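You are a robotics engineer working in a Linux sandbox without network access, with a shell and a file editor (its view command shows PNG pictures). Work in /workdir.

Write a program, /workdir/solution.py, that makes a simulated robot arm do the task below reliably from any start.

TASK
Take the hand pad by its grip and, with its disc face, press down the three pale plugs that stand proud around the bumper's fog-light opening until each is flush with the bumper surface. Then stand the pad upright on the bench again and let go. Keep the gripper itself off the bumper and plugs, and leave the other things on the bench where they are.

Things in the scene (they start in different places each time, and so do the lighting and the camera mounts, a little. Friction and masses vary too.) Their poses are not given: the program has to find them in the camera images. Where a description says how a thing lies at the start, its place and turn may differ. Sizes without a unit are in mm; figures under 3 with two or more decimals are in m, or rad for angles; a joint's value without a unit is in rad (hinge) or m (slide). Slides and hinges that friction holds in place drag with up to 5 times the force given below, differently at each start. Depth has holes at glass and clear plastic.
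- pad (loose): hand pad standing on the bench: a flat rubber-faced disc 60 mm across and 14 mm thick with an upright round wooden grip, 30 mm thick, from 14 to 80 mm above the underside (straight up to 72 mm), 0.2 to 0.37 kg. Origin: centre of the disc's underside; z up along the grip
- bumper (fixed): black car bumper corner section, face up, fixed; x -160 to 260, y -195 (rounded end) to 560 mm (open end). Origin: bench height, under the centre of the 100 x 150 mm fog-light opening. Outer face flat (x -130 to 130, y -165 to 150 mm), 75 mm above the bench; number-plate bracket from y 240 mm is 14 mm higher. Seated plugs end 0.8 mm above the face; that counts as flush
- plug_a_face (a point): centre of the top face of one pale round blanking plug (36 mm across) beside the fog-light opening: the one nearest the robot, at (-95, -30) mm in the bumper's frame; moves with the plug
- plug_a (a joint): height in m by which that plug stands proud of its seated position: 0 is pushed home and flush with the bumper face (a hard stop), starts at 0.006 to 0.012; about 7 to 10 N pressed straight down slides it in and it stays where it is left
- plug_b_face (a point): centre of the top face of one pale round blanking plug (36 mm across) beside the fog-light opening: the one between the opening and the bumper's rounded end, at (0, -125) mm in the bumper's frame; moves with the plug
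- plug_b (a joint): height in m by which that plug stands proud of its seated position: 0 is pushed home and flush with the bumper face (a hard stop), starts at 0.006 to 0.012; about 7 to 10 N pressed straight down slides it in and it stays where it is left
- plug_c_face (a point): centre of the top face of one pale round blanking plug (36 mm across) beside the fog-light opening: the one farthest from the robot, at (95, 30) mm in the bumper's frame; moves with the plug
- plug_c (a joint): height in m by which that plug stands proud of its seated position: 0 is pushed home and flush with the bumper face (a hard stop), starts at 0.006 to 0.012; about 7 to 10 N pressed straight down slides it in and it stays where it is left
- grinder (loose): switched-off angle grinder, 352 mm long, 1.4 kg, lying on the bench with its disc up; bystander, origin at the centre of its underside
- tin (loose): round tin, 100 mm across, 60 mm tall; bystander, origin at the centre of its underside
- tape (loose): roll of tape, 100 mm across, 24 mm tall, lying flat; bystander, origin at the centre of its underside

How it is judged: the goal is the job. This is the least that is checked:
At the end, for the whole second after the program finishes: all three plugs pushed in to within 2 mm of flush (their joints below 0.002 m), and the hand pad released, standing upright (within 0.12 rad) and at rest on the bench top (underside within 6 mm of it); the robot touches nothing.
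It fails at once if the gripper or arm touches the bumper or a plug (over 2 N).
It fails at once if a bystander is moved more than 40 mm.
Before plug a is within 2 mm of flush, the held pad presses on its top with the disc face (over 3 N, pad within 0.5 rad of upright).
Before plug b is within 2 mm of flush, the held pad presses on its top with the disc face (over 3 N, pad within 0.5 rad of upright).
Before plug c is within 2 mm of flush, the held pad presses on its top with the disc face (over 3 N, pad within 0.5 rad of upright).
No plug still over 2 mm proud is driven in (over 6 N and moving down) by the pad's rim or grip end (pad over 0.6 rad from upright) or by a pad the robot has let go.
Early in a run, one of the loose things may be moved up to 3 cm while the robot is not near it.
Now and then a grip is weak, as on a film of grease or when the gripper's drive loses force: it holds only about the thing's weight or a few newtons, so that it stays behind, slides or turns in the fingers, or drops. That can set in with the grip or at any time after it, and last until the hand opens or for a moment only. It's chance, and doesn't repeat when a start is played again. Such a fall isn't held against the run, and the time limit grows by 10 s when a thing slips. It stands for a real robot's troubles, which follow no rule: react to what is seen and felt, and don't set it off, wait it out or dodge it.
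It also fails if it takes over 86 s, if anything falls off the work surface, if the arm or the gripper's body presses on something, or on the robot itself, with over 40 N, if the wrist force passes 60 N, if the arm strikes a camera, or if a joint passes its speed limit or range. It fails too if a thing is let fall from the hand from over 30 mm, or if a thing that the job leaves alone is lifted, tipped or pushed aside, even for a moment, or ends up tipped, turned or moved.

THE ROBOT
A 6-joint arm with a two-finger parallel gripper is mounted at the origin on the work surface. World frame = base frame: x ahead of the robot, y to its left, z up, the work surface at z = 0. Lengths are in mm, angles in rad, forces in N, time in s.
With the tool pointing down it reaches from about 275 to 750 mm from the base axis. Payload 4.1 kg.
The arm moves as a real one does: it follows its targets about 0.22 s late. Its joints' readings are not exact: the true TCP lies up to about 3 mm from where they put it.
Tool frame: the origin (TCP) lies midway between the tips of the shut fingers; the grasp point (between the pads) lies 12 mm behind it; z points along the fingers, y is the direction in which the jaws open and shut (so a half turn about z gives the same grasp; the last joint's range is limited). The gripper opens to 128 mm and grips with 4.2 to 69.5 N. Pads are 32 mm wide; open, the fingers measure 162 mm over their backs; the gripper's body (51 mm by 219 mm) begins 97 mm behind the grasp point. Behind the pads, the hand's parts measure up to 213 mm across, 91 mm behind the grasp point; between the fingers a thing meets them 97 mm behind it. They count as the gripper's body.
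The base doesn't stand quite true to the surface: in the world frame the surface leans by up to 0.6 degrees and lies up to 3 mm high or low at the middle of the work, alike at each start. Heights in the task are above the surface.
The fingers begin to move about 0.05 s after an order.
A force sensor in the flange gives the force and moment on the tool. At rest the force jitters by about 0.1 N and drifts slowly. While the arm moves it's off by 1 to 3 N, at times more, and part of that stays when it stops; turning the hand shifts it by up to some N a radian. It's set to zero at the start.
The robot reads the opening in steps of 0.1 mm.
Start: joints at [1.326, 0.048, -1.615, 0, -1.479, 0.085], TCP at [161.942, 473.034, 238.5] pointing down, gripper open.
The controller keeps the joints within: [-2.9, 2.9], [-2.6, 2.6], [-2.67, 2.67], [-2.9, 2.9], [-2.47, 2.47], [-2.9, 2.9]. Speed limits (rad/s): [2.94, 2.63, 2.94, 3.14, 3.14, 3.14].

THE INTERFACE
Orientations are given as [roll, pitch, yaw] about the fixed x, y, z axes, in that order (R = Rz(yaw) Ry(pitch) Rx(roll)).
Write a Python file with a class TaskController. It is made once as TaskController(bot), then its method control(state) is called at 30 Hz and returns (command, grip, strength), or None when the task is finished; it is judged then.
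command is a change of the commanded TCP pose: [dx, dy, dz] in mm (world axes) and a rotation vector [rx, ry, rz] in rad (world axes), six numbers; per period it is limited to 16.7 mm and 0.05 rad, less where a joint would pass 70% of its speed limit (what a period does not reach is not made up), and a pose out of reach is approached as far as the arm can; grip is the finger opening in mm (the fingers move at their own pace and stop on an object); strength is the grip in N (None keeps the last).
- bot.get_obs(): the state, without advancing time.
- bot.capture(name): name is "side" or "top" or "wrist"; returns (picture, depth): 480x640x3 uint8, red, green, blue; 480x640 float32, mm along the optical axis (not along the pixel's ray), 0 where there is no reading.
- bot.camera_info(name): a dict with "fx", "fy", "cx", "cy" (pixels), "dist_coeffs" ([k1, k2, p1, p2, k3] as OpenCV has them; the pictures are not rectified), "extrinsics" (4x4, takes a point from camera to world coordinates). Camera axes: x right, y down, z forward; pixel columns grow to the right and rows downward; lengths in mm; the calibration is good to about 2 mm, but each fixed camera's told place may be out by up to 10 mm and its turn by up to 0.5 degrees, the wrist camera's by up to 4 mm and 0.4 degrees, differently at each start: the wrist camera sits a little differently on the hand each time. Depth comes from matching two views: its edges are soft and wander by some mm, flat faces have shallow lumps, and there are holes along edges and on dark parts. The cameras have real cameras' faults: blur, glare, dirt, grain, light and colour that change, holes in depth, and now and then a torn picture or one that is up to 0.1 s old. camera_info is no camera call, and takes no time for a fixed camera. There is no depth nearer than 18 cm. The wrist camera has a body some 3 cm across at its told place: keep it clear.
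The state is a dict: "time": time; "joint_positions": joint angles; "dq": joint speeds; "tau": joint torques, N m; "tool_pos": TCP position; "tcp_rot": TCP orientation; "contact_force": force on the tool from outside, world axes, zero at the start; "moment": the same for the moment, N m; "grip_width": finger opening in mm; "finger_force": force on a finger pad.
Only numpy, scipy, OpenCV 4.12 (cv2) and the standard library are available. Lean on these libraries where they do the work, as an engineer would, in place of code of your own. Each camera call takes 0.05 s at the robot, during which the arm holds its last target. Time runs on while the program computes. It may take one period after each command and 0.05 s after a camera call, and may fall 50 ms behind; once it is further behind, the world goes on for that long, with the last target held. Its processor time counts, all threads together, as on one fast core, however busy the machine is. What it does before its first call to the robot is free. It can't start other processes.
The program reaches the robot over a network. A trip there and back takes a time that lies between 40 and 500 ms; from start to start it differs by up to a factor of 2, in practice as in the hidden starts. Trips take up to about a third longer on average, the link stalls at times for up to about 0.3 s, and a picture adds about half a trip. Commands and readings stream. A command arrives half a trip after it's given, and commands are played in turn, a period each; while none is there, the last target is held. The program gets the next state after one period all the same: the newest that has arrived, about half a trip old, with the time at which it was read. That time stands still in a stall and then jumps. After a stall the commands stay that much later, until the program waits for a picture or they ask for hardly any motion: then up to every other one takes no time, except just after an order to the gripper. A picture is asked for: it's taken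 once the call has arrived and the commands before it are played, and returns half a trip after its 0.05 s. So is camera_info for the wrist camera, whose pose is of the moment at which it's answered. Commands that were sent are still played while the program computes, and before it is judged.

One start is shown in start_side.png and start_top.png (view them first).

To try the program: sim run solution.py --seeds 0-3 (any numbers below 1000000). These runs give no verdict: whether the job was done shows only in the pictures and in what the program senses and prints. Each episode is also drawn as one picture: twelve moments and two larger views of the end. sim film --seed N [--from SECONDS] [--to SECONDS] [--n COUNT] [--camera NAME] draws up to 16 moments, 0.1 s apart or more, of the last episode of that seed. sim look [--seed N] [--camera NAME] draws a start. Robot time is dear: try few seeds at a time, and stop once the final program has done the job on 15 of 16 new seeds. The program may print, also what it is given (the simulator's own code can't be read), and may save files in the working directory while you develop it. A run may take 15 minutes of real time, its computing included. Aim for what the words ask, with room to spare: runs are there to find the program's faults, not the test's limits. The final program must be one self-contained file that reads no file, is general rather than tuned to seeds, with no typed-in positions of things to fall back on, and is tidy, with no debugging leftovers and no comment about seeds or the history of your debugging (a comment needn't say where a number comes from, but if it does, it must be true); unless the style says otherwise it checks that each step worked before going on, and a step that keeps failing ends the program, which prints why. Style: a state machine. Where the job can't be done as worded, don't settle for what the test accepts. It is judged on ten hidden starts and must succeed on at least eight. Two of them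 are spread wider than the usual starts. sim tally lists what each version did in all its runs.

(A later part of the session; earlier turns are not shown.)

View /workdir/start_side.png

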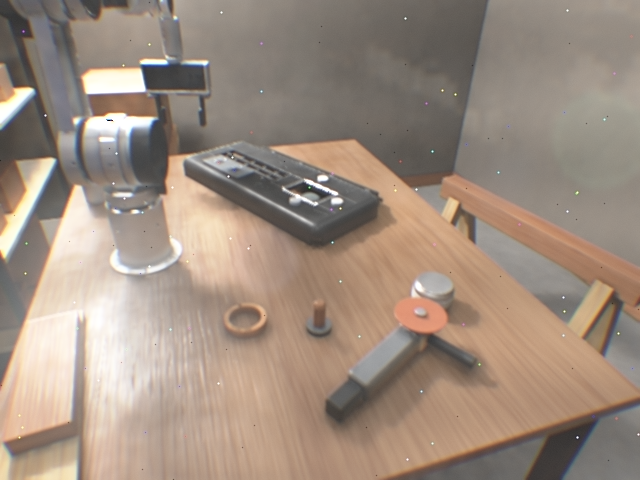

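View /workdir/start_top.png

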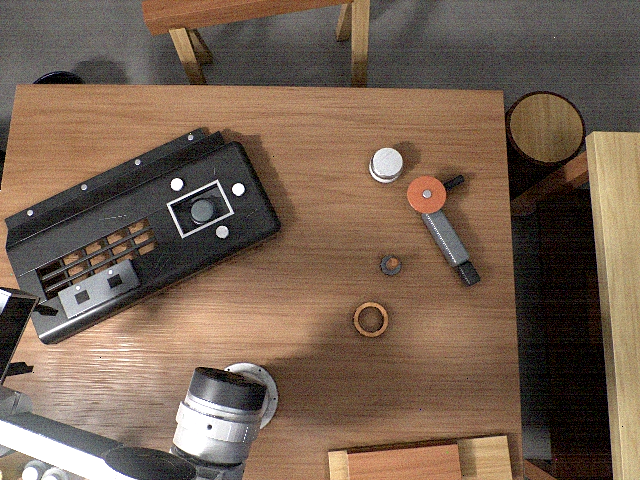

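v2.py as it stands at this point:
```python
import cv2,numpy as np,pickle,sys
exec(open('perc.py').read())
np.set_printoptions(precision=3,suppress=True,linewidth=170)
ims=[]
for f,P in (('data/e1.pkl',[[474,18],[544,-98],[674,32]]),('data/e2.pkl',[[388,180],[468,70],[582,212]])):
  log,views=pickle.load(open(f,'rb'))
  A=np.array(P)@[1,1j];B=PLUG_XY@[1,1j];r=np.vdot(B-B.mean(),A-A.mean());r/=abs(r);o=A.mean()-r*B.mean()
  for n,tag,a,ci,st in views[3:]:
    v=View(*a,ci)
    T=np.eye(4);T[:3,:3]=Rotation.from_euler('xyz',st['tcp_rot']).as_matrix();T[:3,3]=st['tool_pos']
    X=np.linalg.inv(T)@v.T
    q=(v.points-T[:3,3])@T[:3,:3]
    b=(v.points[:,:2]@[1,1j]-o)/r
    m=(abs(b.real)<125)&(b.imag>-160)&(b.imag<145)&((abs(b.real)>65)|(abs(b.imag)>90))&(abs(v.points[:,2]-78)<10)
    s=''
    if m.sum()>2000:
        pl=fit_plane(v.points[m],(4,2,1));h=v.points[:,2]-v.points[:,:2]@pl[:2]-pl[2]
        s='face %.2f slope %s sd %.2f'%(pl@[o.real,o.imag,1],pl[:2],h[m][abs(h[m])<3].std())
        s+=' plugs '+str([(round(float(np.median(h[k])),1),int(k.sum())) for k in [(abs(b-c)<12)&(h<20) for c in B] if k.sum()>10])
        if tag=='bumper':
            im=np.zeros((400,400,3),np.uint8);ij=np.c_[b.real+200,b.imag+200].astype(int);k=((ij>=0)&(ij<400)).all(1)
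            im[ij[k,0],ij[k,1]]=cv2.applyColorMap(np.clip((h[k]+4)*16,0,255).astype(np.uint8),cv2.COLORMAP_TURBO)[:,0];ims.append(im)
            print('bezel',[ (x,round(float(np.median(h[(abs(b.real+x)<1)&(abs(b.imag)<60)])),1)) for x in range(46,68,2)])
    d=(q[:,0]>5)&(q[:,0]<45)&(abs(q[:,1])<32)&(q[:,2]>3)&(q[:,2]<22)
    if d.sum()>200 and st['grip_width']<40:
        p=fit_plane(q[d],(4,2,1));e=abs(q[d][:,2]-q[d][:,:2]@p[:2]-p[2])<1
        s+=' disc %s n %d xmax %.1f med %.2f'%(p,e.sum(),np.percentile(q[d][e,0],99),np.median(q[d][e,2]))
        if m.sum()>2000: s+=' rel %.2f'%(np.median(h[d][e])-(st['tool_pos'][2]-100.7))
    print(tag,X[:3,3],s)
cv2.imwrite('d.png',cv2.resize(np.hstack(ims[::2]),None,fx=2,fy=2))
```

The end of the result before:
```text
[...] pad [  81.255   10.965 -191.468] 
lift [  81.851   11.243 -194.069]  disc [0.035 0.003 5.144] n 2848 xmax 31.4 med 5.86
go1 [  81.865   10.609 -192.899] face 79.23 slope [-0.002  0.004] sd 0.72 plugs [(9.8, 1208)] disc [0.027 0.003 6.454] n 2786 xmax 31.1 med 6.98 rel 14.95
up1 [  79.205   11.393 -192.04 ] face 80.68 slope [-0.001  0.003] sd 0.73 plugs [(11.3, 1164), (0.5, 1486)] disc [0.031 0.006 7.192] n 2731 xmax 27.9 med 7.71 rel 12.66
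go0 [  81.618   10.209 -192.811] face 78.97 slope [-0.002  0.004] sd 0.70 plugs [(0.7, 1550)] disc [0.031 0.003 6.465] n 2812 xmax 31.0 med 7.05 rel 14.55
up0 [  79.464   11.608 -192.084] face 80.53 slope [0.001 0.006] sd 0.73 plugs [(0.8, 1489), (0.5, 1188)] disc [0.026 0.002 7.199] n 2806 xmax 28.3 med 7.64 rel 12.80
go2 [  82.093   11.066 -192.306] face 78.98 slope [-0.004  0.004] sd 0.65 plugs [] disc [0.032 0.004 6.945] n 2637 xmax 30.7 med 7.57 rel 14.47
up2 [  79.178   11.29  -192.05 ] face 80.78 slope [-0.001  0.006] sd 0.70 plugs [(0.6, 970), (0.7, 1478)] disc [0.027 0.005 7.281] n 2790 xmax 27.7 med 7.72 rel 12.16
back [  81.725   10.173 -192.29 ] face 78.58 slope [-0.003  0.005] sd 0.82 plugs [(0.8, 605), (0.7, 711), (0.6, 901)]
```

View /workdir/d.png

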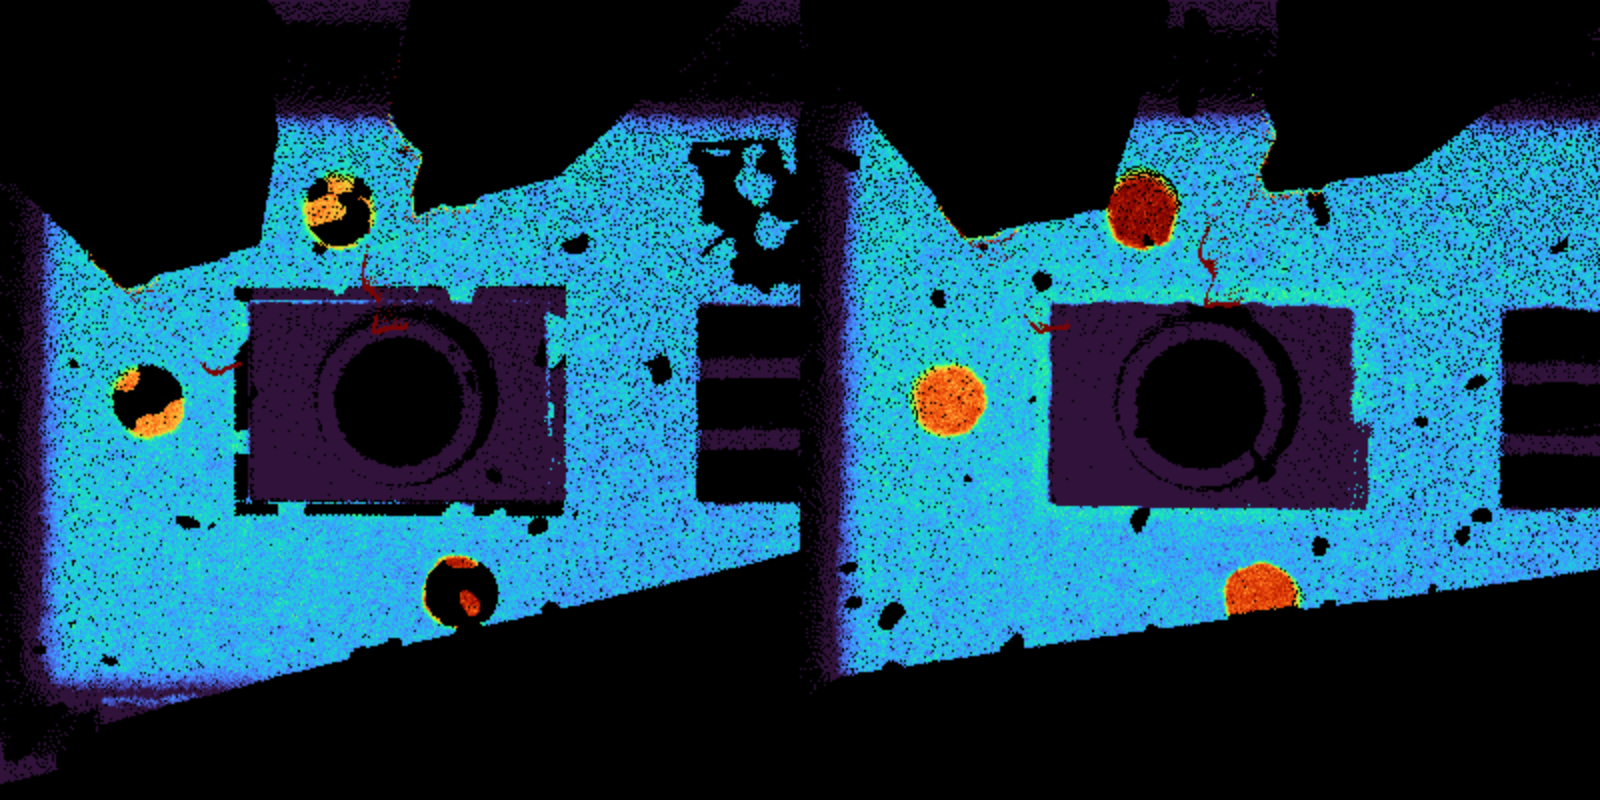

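```bash
cd /workdir; cat > solution.py <<'E'
"""Press three bumper plugs flush with a hand pad, then stand the pad back on the bench.

TaskController is a state machine. Each state is a generator method that yields one arm
command per period and returns the name of the next state:

    survey -> look_at_plugs -> look_at_pad -> grasp -> lift -> carry -> press
                                                        ^                 |
                                                        +-----------------+
    lift (no plug left) -> put_back -> set_down -> release -> look_at_pad -> inspect -> end

A pad that has slid in the fingers is set down and gripped anew; one that is gone from them is
looked for (recover, search) and, if it has fallen over, stood up again (stand_up).
Lengths are in mm, angles in rad, forces in N.
"""
import itertools
from collections import Counter, namedtuple

import cv2
import numpy as np
from scipy import ndimage, optimize
from scipy.spatial.transform import Rotation

cv2.setNumThreads(1)

RATE = 30.0
UP = np.array([0.0, 0.0, 1.0])

# The bumper, in its own frame. Points in a horizontal plane are complex numbers x + iy.
PLUGS = {"a": -95 - 30j, "b": -125j, "c": 95 + 30j}
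PLUG_RADIUS = 18.0
FACE_HEIGHT = 75.0
SEATED_HEIGHT = 0.8         # top of a plug over the face, pushed home
PROUD_HEIGHT = 12.8         # and at its proudest
FLUSH_TOLERANCE = 1.2

# The pad.
DISC_RADIUS, DISC_THICKNESS = 30.0, 14.0
GRIP_RADIUS, PAD_HEIGHT = 15.0, 80.0

# Holding it.
OPENING = 74.0
FIRM_GRIP, PIVOT_GRIP = 69.0, 5.0
TIP_GAP = 8.0               # fingertips over the disc
PIVOT_STATION = 60.0        # where along its axis a fallen pad is pinched
CARRY_CLEARANCE = 28.0      # disc over the bumper face
TRAVEL_SPEED, CARRY_SPEED, APPROACH_SPEED, TURN_SPEED = 380.0, 170.0, 110.0, 1.1

# Pressing.
SEATING_FORCE, FULL_FORCE, OVERLOAD = 28.0, 50.0, 56.0
STIFFNESS_TIMES_REACH = 6500.0      # the arm's vertical stiffness (N/mm) falls with its reach
LAST_INSPECTION_TIME = 78.0

Pad = namedtuple("Pad", "base axis")            # centre of the underside, unit vector up the grip
Hold = namedtuple("Hold", "gap tilt")           # disc top beyond the fingertips, and its slant


class PadLost(Exception):
    """The fingers have closed on nothing."""


class Snagged(Exception):
    """The carried pad has run into something."""


class GiveUp(Exception):
    """A step keeps failing."""


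# ---------------------------------------------------------------------------------- geometry

def flat(points):
    """The x and y of points, as complex numbers."""
    return points[..., 0] + 1j * points[..., 1]


def at(xy, z):
    return np.array([xy.real, xy.imag, z])


def tilt_of(axis):
    return float(np.arccos(np.clip(axis[2], -1.0, 1.0)))


def pointing_down(yaw):
    return Rotation.from_euler("xyz", [np.pi, 0.0, yaw])


def fit_plane(points, tolerances):
    """Coefficients of z = ax + by + c, fitted to the points within ever tighter tolerances."""
    design = np.c_[points[:, :2], np.ones(len(points))]
    plane = np.array([0.0, 0.0, np.median(points[:, 2])])
    for tolerance in tolerances:
        near = np.abs(points[:, 2] - design @ plane) < tolerance
        if near.sum() >= 10:
            plane = np.linalg.lstsq(design[near], points[near, 2], rcond=None)[0]
    return plane


def plane_z(plane, xy):
    return plane[0] * xy.real + plane[1] * xy.imag + plane[2]


def thin(points, count):
    return points[::max(1, len(points) // count)]


class Bumper:
    """Where the bumper lies: its origin, its turn (a unit complex number) and its face's plane."""

    def __init__(self, origin, turn):
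        self.origin, self.turn = origin, turn
        self.face = np.array([0.0, 0.0, FACE_HEIGHT])

    def world(self, local):
        return self.origin + self.turn * local

    def local(self, xy):
        return (xy - self.origin) / self.turn

    def plug(self, name):
        return self.world(PLUGS[name])

    def face_z(self, xy):
        return plane_z(self.face, xy)

    def covers(self, xy, margin=0.0):
        p = self.local(xy)
        return ((-160 - margin < p.real) & (p.real < 260 + margin)
                & (-195 - margin < p.imag) & (p.imag < 560 + margin))

    def near_plug(self, xy, radius):
        return np.any([np.abs(xy - self.plug(name)) < radius for name in PLUGS], axis=0)

    def fit_face(self, points):
        """The plane of the bare flat face among the points, or None if too little of it shows."""
        p = self.local(flat(points))
        bare = ((np.abs(p.real) < 122) & (-157 < p.imag) & (p.imag < 142)
                & ((np.abs(p.real) > 64) | (np.abs(p.imag) > 89))
                & (np.abs(points[:, 2] - FACE_HEIGHT) < 20))
        face = thin(points[bare], 6000)
        face = face[~self.near_plug(flat(face), PLUG_RADIUS + 6)]
        return fit_plane(face, (4.0, 2.0, 1.5)) if len(face) > 1000 else None

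    def route(self, start, goal):
        """Waypoints that take the pad round the fog-light opening, by the rounded end."""
        ends = [self.local(xy) for xy in (start, goal)]
        corners = [self.world(complex(np.copysign(88.0, p.real), -118.0))
                   for p in ends if p.imag > -105]
        same_side = len(corners) == 2 and corners[0] == corners[1]
        return [goal] if same_side else corners + [goal]


# ------------------------------------------------------------------------------------ vision

class Camera:
    """A camera's lens, and the ray through each of its pixels."""

    def __init__(self, info):
        self.matrix = np.array([[info["fx"], 0, info["cx"]], [0, info["fy"], info["cy"]], [0, 0, 1]])
        self.distortion = np.asarray(info["dist_coeffs"], float)
        self.pose = np.asarray(info["extrinsics"], float)
        pixels = np.dstack(np.meshgrid(np.arange(640.0), np.arange(480.0))).reshape(-1, 1, 2)
        rays = cv2.undistortPoints(pixels, self.matrix, self.distortion).reshape(-1, 2)
        self.rays = np.c_[rays, np.ones(len(rays))]


class View:
    """One picture, taken from a known pose, with its depth as points in the world."""

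    def __init__(self, camera, pose, picture, depth):
        self.camera, self.pose, self.picture = camera, pose, picture
        depth = depth.ravel()
        seen = depth > 0
        self.points = (camera.rays[seen] * depth[seen, None]) @ pose[:3, :3].T + pose[:3, 3]

    def plan(self, corner, cells, cell, z):
        """The picture redrawn on a square grid in the horizontal plane at height z."""
        grid_to_world = np.c_[[cell, 0, 0], [0, cell, 0], at(corner, z) - self.pose[:3, 3]]
        camera_to_grid = np.linalg.inv(self.pose[:3, :3].T @ grid_to_world)
        maps = cv2.initUndistortRectifyMap(self.camera.matrix, self.camera.distortion,
                                           camera_to_grid, np.eye(3), (cells, cells), cv2.CV_32FC1)
        return cv2.remap(self.picture, *maps, cv2.INTER_LINEAR)


def find_bumper(view, centre, span, cell, plug_z):
    """Find three pale discs that lie to one another as the plugs do; None if there are none."""
    corner = centre - span / 2 * (1 + 1j)
    pale = view.plan(corner, int(span / cell), cell, plug_z).min(axis=2).astype(np.float32)
    half = int(1.5 * PLUG_RADIUS / cell)
    radius = np.hypot(*np.mgrid[-half:half + 1, -half:half + 1]) * cell
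    disc = np.clip((PLUG_RADIUS - radius) / cell + 0.5, 0, 1).astype(np.float32)
    score = np.pad(cv2.matchTemplate(pale, disc, cv2.TM_CCOEFF_NORMED), half)
    rows, cols = np.nonzero((score == ndimage.maximum_filter(score, half)) & (score > 0.55))
    best = np.argsort(-score[rows, cols])[:12]
    if len(best) < 3:
        return None
    spots, scores = corner + cell * (cols + 1j * rows)[best], score[rows, cols][best]

    model = np.array(list(PLUGS.values()))
    shape = model - model.mean()
    triples = np.array(list(itertools.permutations(range(len(spots)), 3)))
    middles = spots[triples].mean(axis=1)
    shapes = spots[triples] - middles[:, None]
    turns = np.exp(1j * np.angle(shapes @ shape.conj()))
    misfit = np.abs(shapes - turns[:, None] * shape).max(axis=1)
    merit = np.where(misfit < 7.0, scores[triples].mean(axis=1), 0.0)
    k = np.argmax(merit)
    return Bumper(middles[k] - turns[k] * model.mean(), turns[k]) if merit[k] > 0.72 else None


def plug_heights(points, bumper, face):
    """How far each plug stands proud of its seat, for those whose top gives depth."""
    heights = {}
    xy = flat(points)
    over_face = points[:, 2] - plane_z(face, xy)
    for name in PLUGS:
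        top = over_face[(np.abs(xy - bumper.plug(name)) < 13) & (np.abs(over_face) < 20)]
        if len(top) > 30:
            heights[name] = float(np.median(top)) - SEATED_HEIGHT
    return heights


def loose_points(points, bumper, margin):
    """The points on things that stand on the bench or on the bumper, and their height over it."""
    reach = np.hypot(points[:, 0], points[:, 1])
    points = points[(reach > 200) & (reach < 850) & (points[:, 0] > 0) & (points[:, 2] > -30)]
    xy = flat(points)
    on_bumper = bumper.covers(xy, margin)
    levelled = points - np.outer(on_bumper, FACE_HEIGHT * UP)
    ground = levelled[np.abs(levelled[:, 2]) < 25]
    if len(ground) < 500:
        return points[:0], np.zeros(0)
    height = levelled[:, 2] - plane_z(fit_plane(thin(ground, 4000), (12.0, 6.0, 4.0)), xy)
    keep = (height > 6) & (height < 110)
    keep[keep] = (height[keep] > PROUD_HEIGHT + 3) | ~bumper.near_plug(xy[keep], PLUG_RADIUS + 5)
    return points[keep], height[keep]


def pad_candidates(points, height):
    """The points of each lump that is about as tall and as narrow as the pad, tallest first."""
    points, height = points[height > 34], height[height > 34]
    if len(points) == 0:
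        return []
    cells = ((points[:, :2] - points[:, :2].min(axis=0)) / 4.0).astype(int)
    grid = np.zeros(cells.max(axis=0) + 1, bool)
    grid[tuple(cells.T)] = True
    labels = ndimage.label(ndimage.binary_dilation(grid, np.ones((3, 3))))[0][tuple(cells.T)]
    lumps = []
    for label in np.nonzero(np.bincount(labels) >= 20)[0]:
        lump, top = points[labels == label], np.percentile(height[labels == label], 95)
        width = 2 * np.percentile(np.abs(flat(lump) - flat(lump).mean()), 95)
        if 16 < width < 80 and top > 45:
            lumps.append((top, lump))
    return [lump for _, lump in sorted(lumps, key=lambda item: abs(item[0] - PAD_HEIGHT))]


def pad_distance(points, pad):
    """Signed distance from the points to the pad's surface."""
    along = (points - pad.base) @ pad.axis
    out = np.linalg.norm(points - pad.base - np.outer(along, pad.axis), axis=1)

    def cylinder(radius, length, rounding):
        dr = out - radius + rounding
        dz = np.abs(along - length / 2) - length / 2 + rounding
        outside = np.hypot(np.maximum(dr, 0), np.maximum(dz, 0))
        return outside + np.minimum(np.maximum(dr, dz), 0) - rounding

    return np.minimum(cylinder(DISC_RADIUS, DISC_THICKNESS, 1.0),
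                      cylinder(GRIP_RADIUS, PAD_HEIGHT, 7.0))


def fit_pad(points, lump):
    """Fit the pad, standing or lying, to the points round a lump; None if it is not the pad."""
    middle = flat(lump).mean()
    near = points[np.abs(flat(points) - middle) < 65]
    cubes = np.unique(np.round(near / 3.0).astype(int), axis=0, return_index=True)[1]
    near = thin(near[cubes], 400)
    top = np.percentile(lump[:, 2], 97)
    crown = flat(lump[lump[:, 2] > top - 6]).mean()
    lean = flat(near).mean() - crown
    lean /= abs(lean) + 1e-9
    guesses = [Pad(at(crown, top - PAD_HEIGHT), UP),
               Pad(at(crown, top - DISC_RADIUS), at(0.97 * lean, -0.243))]

    def unpack(x):
        return Pad(x[:3], x[3:] / np.linalg.norm(x[3:]))

    def residuals(x):
        return np.r_[pad_distance(near, unpack(x)), np.linalg.norm(x[3:]) - 50.0]

    fits = [optimize.least_squares(residuals, np.r_[guess.base, 50.0 * guess.axis], loss="cauchy",
                                   f_scale=2.0, max_nfev=30, ftol=1e-4) for guess in guesses]
    pad = unpack(min(fits, key=lambda fit: fit.cost).x)
    on_pad = near[np.abs(pad_distance(near, pad)) < 3.0]
    along = (on_pad - pad.base) @ pad.axis
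    explained = np.mean(np.abs(pad_distance(thin(lump, 400), pad)) < 4.0)
    whole = np.sum(along < DISC_THICKNESS + 2) > 15 and np.sum(along > 55) > 15
    return pad if explained > 0.7 and whole else None


def held_disc(points):
    """The top of the held disc among points in the tool frame: (Hold, which points), or None."""
    x, y, z = points.T
    window = (x > 8) & (x < 42) & (np.abs(y) < 30) & (z > -12) & (z < 70)
    front = window & (x > 20) & (x < 27) & (np.abs(y) < 14)
    if front.sum() < 40:
        return None
    window &= (np.abs(z - np.percentile(z[front], 30)) < 7) & ((x > 20) | (z > 6))
    plane = fit_plane(points[window], (5.0, 2.5, 1.2))
    window &= np.abs(z - plane_z(plane, flat(points))) < 1.5
    if window.sum() < 150:
        return None
    return Hold(float(np.median(z[window])), float(np.arctan(np.hypot(*plane[:2])))), window


def clear_yaw(points, pad):
    """The yaw nearest the arm's own bearing that leaves the open fingers room beside the pad."""
    others = flat(points[pad_distance(points, pad) > 12]) - flat(pad.base)
    others = np.r_[thin(others[np.abs(others) < 120], 3000), np.full(10, 200.0)]

    def room(yaw):
        p = others * np.exp(-1j * yaw)
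        gaps = np.hypot(np.maximum(np.abs(p.real) - 18, 0),
                        np.maximum(np.abs(p.imag) - OPENING / 2 - 20, 0))
        return min(np.partition(gaps, 9)[9], 25.0)

    turns = sorted(np.arange(-6, 7) * np.pi / 12, key=abs)
    return max((np.angle(flat(pad.base)) + turn for turn in turns), key=room)


def yaw_along(direction, xy):
    """Of the two yaws that lay the tool's x axis along a direction, the one facing outward."""
    bearing = np.angle(xy)
    return bearing + (np.angle(direction) - bearing + np.pi / 2) % np.pi - np.pi / 2


# -------------------------------------------------------------------------------- controller

class TaskController:

    def __init__(self, bot):
        self.bot = bot
        self.cameras = {name: Camera(bot.camera_info(name)) for name in ("top", "side", "wrist")}
        self.state = bot.get_obs()
        self.hand_eye = np.linalg.inv(self.tool_pose()) @ self.cameras["wrist"].pose

        self.position, self.rotation = self.tool_position(), self.tool_rotation()   # as commanded
        self.opening, self.strength = self.state["grip_width"], FIRM_GRIP

        self.bumper = None
        self.pending = list(PLUGS)      # plugs still to press, in order
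        self.press_yaw = 0.0
        self.pad = None
        self.pad_guess = None           # where to look for the pad
        self.grasp_yaw = 0.0
        self.home = None                # where the pad stood on the bench, and the yaw there
        self.ground = 0.0               # height of whatever is under the held pad
        self.hold = None                # how the pad sits in the fingers; None when not held
        self.first_gap = TIP_GAP        # hold.gap when the fingers had just closed
        self.failures = Counter()
        self.machine = self.run()

    def control(self, state):
        self.state = state
        command = next(self.machine, None)
        return None if command is None else (command, self.opening, self.strength)

    def run(self):
        name, stopping = "survey", False
        while name is not None and not (stopping and self.hold is None):
            self.say(name)
            try:
                name = yield from getattr(self, name)()
            except PadLost:
                name = "recover"
            except Snagged:
                name = "back_off"
            except GiveUp as reason:
                self.say(f"STOPPED: {reason}")
                name, stopping = None if stopping else "put_back", True

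    def say(self, text):
        print(f"{self.state['time']:5.1f} s  {text}")

    def failed(self, what, allowed=3):
        """Count a failure; the program gives up on one that keeps coming."""
        self.failures[what] += 1
        if self.failures[what] > allowed:
            raise GiveUp(f"{what}, {self.failures[what]} times")
        self.say(f"  {what}")

    # ------------------------------------------------------------------------------- sensing

    def tool_position(self):
        return np.array(self.state["tool_pos"], float)

    def tool_rotation(self):
        return Rotation.from_euler("xyz", self.state["tcp_rot"])

    def tool_pose(self):
        pose = np.eye(4)
        pose[:3, :3], pose[:3, 3] = self.tool_rotation().as_matrix(), self.tool_position()
        return pose

    def force(self):
        return np.array(self.state["contact_force"], float)

    def look(self, name="wrist"):
        picture, depth = self.bot.capture(name)
        self.state = self.bot.get_obs()
        camera = self.cameras[name]
        pose = self.tool_pose() @ self.hand_eye if name == "wrist" else camera.pose
        return View(camera, pose, picture, depth)

    def look_for_pad(self):
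        """The pad as the wrist camera sees it (or None), and the points on all loose things."""
        points = self.look().points[::2]
        below_fingers = points[points[:, 2] < self.state["tool_pos"][2] - 14]
        points, height = loose_points(below_fingers, self.bumper, 8.0)
        lumps = sorted(pad_candidates(points, height),
                       key=lambda lump: abs(flat(lump).mean() - self.pad_guess))
        fits = (fit_pad(points, lump) for lump in lumps[:3])
        obstacles = below_fingers[self.bumper.covers(flat(below_fingers))]
        pad = next((pad for pad in fits if pad is not None), None)
        if pad is not None:
            points = np.r_[points, obstacles[obstacles[:, 2] > pad.base[2] + 16]]
        return pad, points

    def check_hold(self):
        """Update self.hold from the wrist camera. Returns the disc's points and all points."""
        for _ in range(3):
            points = self.look().points
            self.check_fingers()
            pose = self.tool_pose()
            found = held_disc((points - pose[:3, 3]) @ pose[:3, :3])
            if found is not None:
                self.hold, on_disc = found
                return points[on_disc], points
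        self.say("  the disc gives no depth; going by where it was last seen")
        return None, points

    def check_fingers(self):
        if self.hold is not None and self.state["grip_width"] < 1.5 * GRIP_RADIUS:
            raise PadLost

    def has_slipped(self):
        return abs(self.hold.gap - self.first_gap) > 5.0 or self.hold.tilt > 0.15

    def tcp_z(self, underside_z):
        """The height of the TCP when the held pad's underside is at the given height."""
        return underside_z + DISC_THICKNESS + self.hold.gap

    # -------------------------------------------------------------------------------- motion

    def step(self, position=None, rotation=None):
        """Command one period's motion; with no arguments, hold still."""
        self.check_fingers()
        position = self.position if position is None else position
        rotation = self.rotation if rotation is None else rotation
        command = np.r_[position - self.position, (rotation * self.rotation.inv()).as_rotvec()]
        self.position, self.rotation = position, rotation
        yield command

    def move(self, waypoints, speed, rotation=None, guarded=False):
        """Follow a polyline with eased ends and rounded corners, turning on the way."""
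        path = np.array([self.position, *waypoints])
        start = self.rotation
        turn = np.zeros(3) if rotation is None else (rotation * start.inv()).as_rotvec()
        arc = np.r_[0.0, np.cumsum(np.linalg.norm(np.diff(path, axis=0), axis=1) + 1e-6)]
        periods = int(RATE * max(arc[-1] / speed, np.linalg.norm(turn) / TURN_SPEED)) + 2
        share = np.linspace(0.0, 1.0, periods)
        samples = np.column_stack([np.interp(share * arc[-1], arc, c) for c in path.T] + [share])
        samples = np.pad(samples, ((7, 7), (0, 0)), mode="edge")
        samples = ndimage.gaussian_filter1d(samples, 3.0, axis=0, mode="nearest", radius=7)
        free = self.force()
        for sample in samples:
            if guarded and np.linalg.norm(self.force() - free) > 14.0:
                raise Snagged
            yield from self.step(sample[:3], Rotation.from_rotvec(sample[3] * turn) * start)

    def move_z(self, z, speed=APPROACH_SPEED):
        yield from self.move([at(flat(self.position), z)], speed)

    def settle(self):
        """Wait until the arm is at rest on its target, or as near to it as it gets."""
        deadline = self.state["time"] + 2.5
        while self.state["time"] < deadline:
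            off = np.linalg.norm(self.tool_position() - self.position)
            askew = (self.tool_rotation() * self.rotation.inv()).magnitude()
            if off < 2.0 and askew < 0.01 and np.abs(self.state["dq"]).max() < 0.012:
                return
            yield from self.step()
        self.say("  the arm stopped short of its target")
        self.position, self.rotation = self.tool_position(), self.tool_rotation()

    def hover(self, position, yaw):
        """Take the empty hand to a viewpoint, rising before it crosses the bench."""
        cruise = max(position[2], self.bumper.face_z(flat(position)) + 50.0)
        if self.position[2] < cruise - 20:
            yield from self.move_z(cruise, TRAVEL_SPEED / 2)
        yield from self.move([at(flat(position), cruise)], TRAVEL_SPEED, pointing_down(yaw))
        yield from self.settle()

    def carry_to(self, xy, yaw):
        """Carry the pad level, clear of the plugs, and stop over a point."""
        z = self.tcp_z(self.bumper.face_z(self.bumper.origin) + CARRY_CLEARANCE)
        if self.position[2] < z - 5:
            yield from self.move_z(z)
        route = [at(point, z) for point in self.bumper.route(flat(self.position), xy)]
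        yield from self.move(route, CARRY_SPEED, pointing_down(yaw), guarded=True)

    def set_fingers(self, opening, strength=FIRM_GRIP):
        """Open or close the fingers and wait until they have stopped."""
        self.opening, self.strength = opening, strength
        widths, deadline = [self.state["grip_width"]], self.state["time"] + 2.5
        while self.state["time"] < deadline and abs(widths[-1] - opening) > 2.0:
            read_at = self.state["time"]
            yield from self.step()
            if self.state["time"] > read_at:
                widths.append(self.state["grip_width"])
            if abs(widths[-1] - widths[0]) > 3.0 and len(widths) > 5 and np.ptp(widths[-5:]) < 0.4:
                return

    def push_down(self, force_limit, finished, rest):
        """Push down until finished() or until the arm stands still at the force limit.

        The target is never led further below the measured height than the arm's own give turns
        into force_limit(), so the force stays bounded however late the readings come.
        rest is the force reading, and the measured less the commanded height, out of contact.
        """
        free, offset = rest
        stiffness = STIFFNESS_TIMES_REACH / abs(flat(self.position))
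        still_z, still_since = np.inf, self.state["time"]
        while not finished():
            now, z = self.state["time"], self.state["tool_pos"][2] - offset
            if np.linalg.norm(self.force()) > OVERLOAD:
                yield from self.step(at(flat(self.position), z - SEATING_FORCE / stiffness))
                return
            limit, load = force_limit(), self.force()[2] - free[2]
            if z < still_z - 0.2:
                still_z, still_since = z, now
            if now - still_since > (0.35 if load > 0.8 * limit else 1.5):
                return
            target = np.clip(z - limit / stiffness, self.position[2] - 12.0 / RATE, self.position[2])
            yield from self.step(at(flat(self.position), target))

    def rest(self):
        """Settle out of contact, and return the readings that push_down measures from."""
        yield from self.settle()
        forces, offsets = [], []
        for _ in range(3):
            yield from self.step()
            forces.append(self.force())
            offsets.append(self.state["tool_pos"][2] - self.position[2])
        return np.mean(forces, axis=0), float(np.mean(offsets))

    # -------------------------------------------------------------------------------- states

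    def survey(self):
        """Find the bumper and the pad roughly, with the fixed cameras."""
        yield from self.step()
        for name in ("top", "side"):
            view = self.look(name)
            bumper = find_bumper(view, 500.0 + 0j, 1000.0, 2.0, FACE_HEIGHT + 9.0)
            self.bumper = self.bumper or bumper
            if self.bumper is not None:
                lumps = pad_candidates(*loose_points(view.points, self.bumper, 25.0))
                if lumps:
                    self.pad_guess = flat(lumps[0]).mean()
                    return "look_at_plugs"
        self.failed(f"the fixed cameras show no {'pad' if self.bumper else 'plugs'}", 5)
        return "survey"

    def view_plugs(self, attempt):
        """Go to a viewpoint over the plugs; each attempt takes another, to get round glare."""
        self.press_yaw = np.angle(self.bumper.origin)
        shift = (-45, -25 + 45j, -25 - 45j, -70)[attempt % 4] * np.exp(1j * self.press_yaw)
        middle = self.bumper.world(-20j)
        yield from self.hover(at(middle + shift, 270.0), self.press_yaw)

    def look_at_plugs(self):
        """Fix the bumper's pose and the plane of its face with the wrist camera."""
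        trouble = "the wrist camera does not show the plugs"
        self.opening = 128.0
        yield from self.view_plugs(self.failures[trouble])
        view = self.look()
        face = self.bumper.fit_face(view.points)
        if face is not None:
            plug_z = plane_z(face, self.bumper.origin) + 9.0
            bumper = find_bumper(view, self.bumper.origin, 400.0, 1.0, plug_z)
            if bumper is not None:
                self.bumper, bumper.face = bumper, face
                self.report_plugs(plug_heights(view.points, bumper, face))
                return "look_at_pad"
        self.failed(trouble)
        return "look_at_plugs"

    def report_plugs(self, heights):
        self.say("  proud by " + ", ".join(
            f"{name}: {heights[name]:.1f} mm" if name in heights else f"{name}: unseen"
            for name in PLUGS))

    def look_at_pad(self):
        """Measure the pad from close above, and decide what it needs."""
        self.opening = OPENING
        yaw = np.angle(self.pad_guess)
        floor = FACE_HEIGHT if self.bumper.covers(self.pad_guess) else 0.0
        viewpoint = self.pad_guess - 25.0 * np.exp(1j * yaw)
        yield from self.hover(at(viewpoint, floor + PAD_HEIGHT + 55.0), yaw)
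        pad, points = self.look_for_pad()
        if pad is None:
            pad, points = self.look_for_pad()
        if pad is None:
            self.failed("the pad is not where it was expected")
            return "search"

        middle = flat(pad.base + 35.0 * pad.axis)
        off_centre = abs(middle - self.pad_guess)
        self.pad, self.pad_guess = pad, middle
        tilt = tilt_of(pad.axis)
        self.say(f"  pad at {np.round(pad.base)}, tilted {tilt:.2f} rad")
        if off_centre > 55.0:
            self.failed("the pad is at the edge of the view", 5)
            return "look_at_pad"
        if tilt > 0.7:
            return "stand_up"
        standing = tilt < 0.1 and pad.base[2] < FACE_HEIGHT / 4
        if standing and not self.pending:
            return "inspect"
        if tilt < 0.1:
            self.pad = Pad(at(middle, pad.base[2]), UP)
            self.grasp_yaw = clear_yaw(points, pad)
        else:
            self.grasp_yaw = yaw_along(flat(pad.axis), middle)
        if standing or self.home is None:
            self.home = (self.pad.base, self.grasp_yaw)
        return "grasp"

    def search(self):
        """Look for the pad from higher up, then with the fixed cameras and the arm drawn aside."""
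        self.opening = 128.0
        bearing = np.angle(self.pad_guess)
        yield from self.hover(at(self.pad_guess - 30.0 * np.exp(1j * bearing), 320.0), bearing)
        pad, _ = self.look_for_pad()
        if pad is not None:
            self.pad_guess = flat(pad.base + 35.0 * pad.axis)
            return "look_at_pad"
        aside = np.angle(self.bumper.origin) + 0.9
        for angle in np.linspace(bearing, aside, 3)[1:]:
            yield from self.move([at(450.0 * np.exp(1j * angle), 320.0)], TRAVEL_SPEED,
                                 pointing_down(angle))
        yield from self.settle()
        for name in ("top", "side", "top"):
            lumps = pad_candidates(*loose_points(self.look(name).points, self.bumper, 25.0))
            if lumps:
                self.pad_guess = flat(lumps[sum(self.failures.values()) % len(lumps)]).mean()
                return "look_at_pad"
        raise GiveUp("no camera shows the pad")

    def stand_up(self):
        """Pinch a fallen pad lightly near the end of its grip and swing it up over its rim."""
        self.failed("the pad lies on its side")
        base, axis = self.pad
        along = flat(axis) / abs(flat(axis))

        def shape(tilt):
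            """The pinched point from the rim it turns on: (distance along, height over ground)."""
            return (PIVOT_STATION * np.sin(tilt) - DISC_RADIUS * np.cos(tilt),
                    PIVOT_STATION * np.cos(tilt) + DISC_RADIUS * np.sin(tilt)
                    + DISC_THICKNESS * np.maximum(-np.cos(tilt), 0.0))

        distance, height = shape(np.linspace(tilt_of(axis), 0.0, 25))
        start = base + PIVOT_STATION * axis - 8.0 * UP
        arc = [start + at((d - distance[0]) * along, h - height[0]) for d, h in zip(distance, height)]
        rotation = pointing_down(yaw_along(along, flat(start)))
        yield from self.move([at(flat(start), self.position[2])], APPROACH_SPEED, rotation)
        yield from self.move([start], APPROACH_SPEED)
        yield from self.settle()
        yield from self.set_fingers(0.0, PIVOT_GRIP)
        yield from self.move(arc, APPROACH_SPEED / 2)
        yield from self.settle()
        return "release"

    def grasp(self):
        """Come down round the grip, close the fingers, and check that they hold it."""
        base, axis = self.pad
        lean = Rotation.align_vectors([axis], [UP])[0]
        above = base + (PAD_HEIGHT + 25.0) * axis
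        yield from self.move([above], TRAVEL_SPEED / 2, lean * pointing_down(self.grasp_yaw))
        yield from self.move([base + (DISC_THICKNESS + TIP_GAP) * axis], APPROACH_SPEED)
        yield from self.settle()
        yield from self.set_fingers(0.0)
        if abs(self.state["grip_width"] - 2 * GRIP_RADIUS) > 5.0:
            self.failed("the fingers missed the grip")
            return "release"
        self.hold, self.first_gap, self.ground = Hold(TIP_GAP, 0.0), TIP_GAP, base[2]
        return "lift"

    def lift(self):
        """Raise the pad a little and check that it came along before it is carried anywhere."""
        z = self.tcp_z(self.ground + CARRY_CLEARANCE)
        upright = pointing_down(self.rotation.as_euler("xyz")[2])
        yield from self.move([at(flat(self.position), z)], APPROACH_SPEED, upright)
        self.check_hold()
        if self.has_slipped():
            self.failed("the pad slipped in the fingers", 6)
            return "set_down"
        return "carry" if self.pending else "put_back"

    def carry(self):
        """Bring the pad over the next plug."""
        plug = self.bumper.plug(self.pending[0])
        yield from self.carry_to(plug, self.press_yaw)
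        self.ground = self.bumper.face_z(plug) + PROUD_HEIGHT
        self.check_hold()
        if self.has_slipped():
            self.failed("the pad slipped in the fingers", 6)
            return "set_down"
        return "press"

    def press(self):
        """Push the plug to its stop, and check by eye that the disc has come down to the face."""
        name = self.pending[0]
        plug = self.bumper.plug(name)
        seat = self.bumper.face_z(plug) + SEATED_HEIGHT
        yield from self.move_z(self.tcp_z(self.ground + 3.0))
        rest = yield from self.rest()
        if abs(flat(self.tool_position()) - plug) > 10.0:
            raise GiveUp(f"plug {name} is out of reach")

        def remaining():
            return self.state["tool_pos"][2] - self.tcp_z(seat)

        for last_force in (SEATING_FORCE, FULL_FORCE):
            yield from self.push_down(lambda: FULL_FORCE if remaining() > 3.0 else last_force,
                                      lambda: remaining() < -self.hold.gap - 6.0, rest)
            load = self.force()[2] - rest[0][2]
            disc, points = self.check_hold()
            face = self.bumper.fit_face(points)
            seen = disc is not None and face is not None
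            if seen:
                over_face = np.median(disc[:, 2] - plane_z(face, flat(disc)))
                proud = over_face - DISC_THICKNESS - SEATED_HEIGHT
            else:
                proud = remaining()
            self.say(f"  plug {name}: {proud:.1f} mm proud under {load:.0f} N")
            if proud < FLUSH_TOLERANCE and (seen or last_force == FULL_FORCE):
                self.pending.remove(name)
                break
        else:
            self.failed(f"plug {name} is not flush", 2)

        self.ground = seat + max(proud, 0.0)
        if self.has_slipped():
            self.failed("the pad slipped in the fingers", 6)
            yield from self.move_z(self.state["tool_pos"][2] + 1.0)
            return "release"
        return "lift"

    def put_back(self):
        """Bring the pad over the spot it was taken from."""
        base, yaw = self.home
        yield from self.carry_to(flat(base), yaw)
        self.ground = base[2]
        self.check_hold()
        return "set_down"

    def set_down(self):
        """Lower the pad until it is felt to stand."""
        touch_z = self.tcp_z(self.ground) + DISC_RADIUS * np.sin(self.hold.tilt)
        yield from self.move_z(touch_z + 4.0)
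        rest = yield from self.rest()
        lowest = self.tcp_z(self.ground - PROUD_HEIGHT - 3.0)

        def standing():
            return self.force()[2] - rest[0][2] > 4.0 or self.state["tool_pos"][2] < lowest

        yield from self.push_down(lambda: 20.0, standing, rest)
        self.say(f"  down {self.state['tool_pos'][2] - touch_z:.1f} mm from the expected height")
        yield from self.move_z(self.state["tool_pos"][2] - rest[1] - 0.3)
        return "release"

    def release(self):
        """Open the fingers and draw them straight up off the grip."""
        self.hold = None
        self.pad_guess = flat(self.position)
        yield from self.set_fingers(OPENING)
        if self.state["grip_width"] < OPENING - 10.0:
            self.failed("the fingers did not open")
            return "release"
        floor = FACE_HEIGHT if self.bumper.covers(self.pad_guess) else 0.0
        yield from self.move_z(max(self.position[2], floor + PAD_HEIGHT + 45.0), TRAVEL_SPEED / 2)
        return "look_at_pad"

    def back_off(self):
        """Undo the motion that was still on its way when the pad snagged, and lift it clear."""
        self.failed("the carried pad ran into something")
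        yield from self.move([self.tool_position() + 35.0 * UP], CARRY_SPEED)
        self.check_hold()
        return "put_back"

    def recover(self):
        """The pad has left the fingers: go and see where it came down."""
        self.hold = None
        self.pad_guess = flat(self.tool_position())
        self.failed("the pad dropped out of the fingers", 4)
        yield from self.set_fingers(OPENING)
        return "search"

    def inspect(self):
        """With the pad back on the bench, measure the plugs themselves."""
        heights = {}
        if self.state["time"] < LAST_INSPECTION_TIME:
            self.opening = 128.0
            yield from self.view_plugs(0)
            for _ in range(3):
                points = self.look().points
                face = self.bumper.fit_face(points)
                if face is not None:
                    heights.update(plug_heights(points, self.bumper, face))
                if len(heights) == len(PLUGS):
                    break
        self.report_plugs(heights)
        self.pending = [name for name, height in heights.items() if height > FLUSH_TOLERANCE]
        if self.pending:
            self.failed("a plug still stands proud", 1)
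            return "look_at_pad"
        self.say("DONE: the plugs are flush and the pad stands on the bench")
        return None
E
cat > off.py <<'E'
import pickle,time,numpy as np,solution as S
np.set_printoptions(precision=2,suppress=True)
for f in ('data/e1.pkl','data/e2.pkl'):
    log,views=pickle.load(open(f,'rb'));B=None
    for n,tag,a,ci,st in views:
        c=S.Camera(ci);t=time.process_time();v=S.View(c,c.pose,*a)
        if n!='wrist':
            b=S.find_bumper(v,500+0j,1000,2.,84);B=B or b
            print(n,b and (b.origin,np.angle(b.turn)),[(l.mean(0),len(l)) for l in S.pad_candidates(*S.loose_points(v.points,B,25))],end='')
        elif tag=='bumper':
            b=S.find_bumper(v,B.origin,400,1.,90);B=b or B;print(tag,b and b.origin,S.plug_heights(v.points,B,B.fit_face(v.points)),end='')
        elif tag=='pad':
            p=v.points[::2];p=p[p[:,2]<st['tool_pos'][2]-14];p,h=S.loose_points(p,B,8)
            print(tag,[S.fit_pad(p,l) for l in S.pad_candidates(p,h)],end='')
        else:
            R=S.Rotation.from_euler('xyz',st['tcp_rot']).as_matrix();r=S.held_disc((v.points-st['tool_pos'])@R);print(tag,r and (r[0],r[1].sum()),end='')
        print('  %.3fs'%(time.process_time()-t))
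E
OMP_NUM_THREADS=1 python3 off.py
```

```text
top (np.complex128(585.7873634884335+26.500847238747852j), np.float64(-0.2371123176384524)) [(array([ 570.98, -267.62,   67.86]), 114)]  0.047s
top (np.complex128(585.7873634884335+26.500847238747852j), np.float64(-0.2371123176384524)) [(array([ 573.69, -269.26,   67.02]), 116)]  0.041s
side (np.complex128(572.2021300658001+20.560893097599504j), np.float64(-0.23089731960298915)) [(array([ 564.44, -275.67,   54.11]), 147)]  0.033s
bumper (575.3591672228821+24.30638548828955j) {'a': 6.308517104642637, 'b': 6.76842343094138, 'c': 9.997498155222058}  0.022s
bumper (574.9577604439612+24.438691233424596j) {'a': 6.382363254960308, 'b': 6.774706349533102, 'c': 9.985911218589447}  0.024s
pad [Pad(base=array([ 569.55, -288.88,    5.27]), axis=array([0., 0., 1.]))]  0.037s
pad []  0.013s
lift (Hold(gap=4.392674278068373, tilt=0.08552099321482634), np.int64(1003))  0.013s
go1 (Hold(gap=5.1892829721697975, tilt=0.02506147397816439), np.int64(1113))  0.013s
up1 (Hold(gap=4.102677095654017, tilt=0.10193415146882966), np.int64(896))  0.016s
go0 (Hold(gap=5.134071340888102, tilt=0.029843883839859014), np.int64(1024))  0.013s
up0 (Hold(gap=4.13403440207836, tilt=0.11837504702891422), np.int64(949))  0.014s
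go2 (Hold(gap=6.003143561865545, tilt=0.036912768276893326), np.int64(1538))  0.014s
up2 (Hold(gap=3.6333012039058983, tilt=0.13493654766131252), np.int64(874))  0.014s
back None  0.009s
top (np.complex128(483.5406764448543+207.86836569239816j), np.float64(-0.14953287315947886)) [(array([ 371.56, -210.86,   62.82]), 106)]  0.039s
top (np.complex128(483.5406764448543+207.86836569239816j), np.float64(-0.14953287315947886)) [(array([ 373.16, -208.16,   61.66]), 90)]  0.039s
side (np.complex128(492.75466540849857+177.66709277836986j), np.float64(-0.17906740683719077)) [(array([ 380.88, -237.4 ,   52.97]), 160)]  0.036s
bumper (485.6192110351343+195.8037102350071j) {'a': 10.672672899331854, 'b': 7.577531761891625, 'c': 8.92852470316878}  0.022s
bumper (485.6977456254143+195.73905477761602j) {'a': 10.61665982201458, 'b': 7.717375060192237, 'c': 8.903271089200214}  0.022s
pad [Pad(base=array([ 398.83, -236.61,    2.55]), axis=array([0.  , 0.01, 1.  ]))]  0.030s
pad []  0.014s
lift (Hold(gap=6.128844166033448, tilt=0.015203779063625404), np.int64(2232))  0.014s
go1 (Hold(gap=7.018087857388341, tilt=0.018192171205794694), np.int64(3051))  0.014s
up1 (Hold(gap=7.72987129953883, tilt=0.032381429625752974), np.int64(3027))  0.013s
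go0 (Hold(gap=7.083480654583376, tilt=0.022514502770801862), np.int64(3086))  0.013s
up0 (Hold(gap=7.650350945217316, tilt=0.024561082268606118), np.int64(3171))  0.014s
go2 (Hold(gap=7.57506710350467, tilt=0.030175708197537336), np.int64(3006))  0.014s
up2 (Hold(gap=7.7267600007210895, tilt=0.025768341399451677), np.int64(3127))  0.013s
back None  0.010s
```

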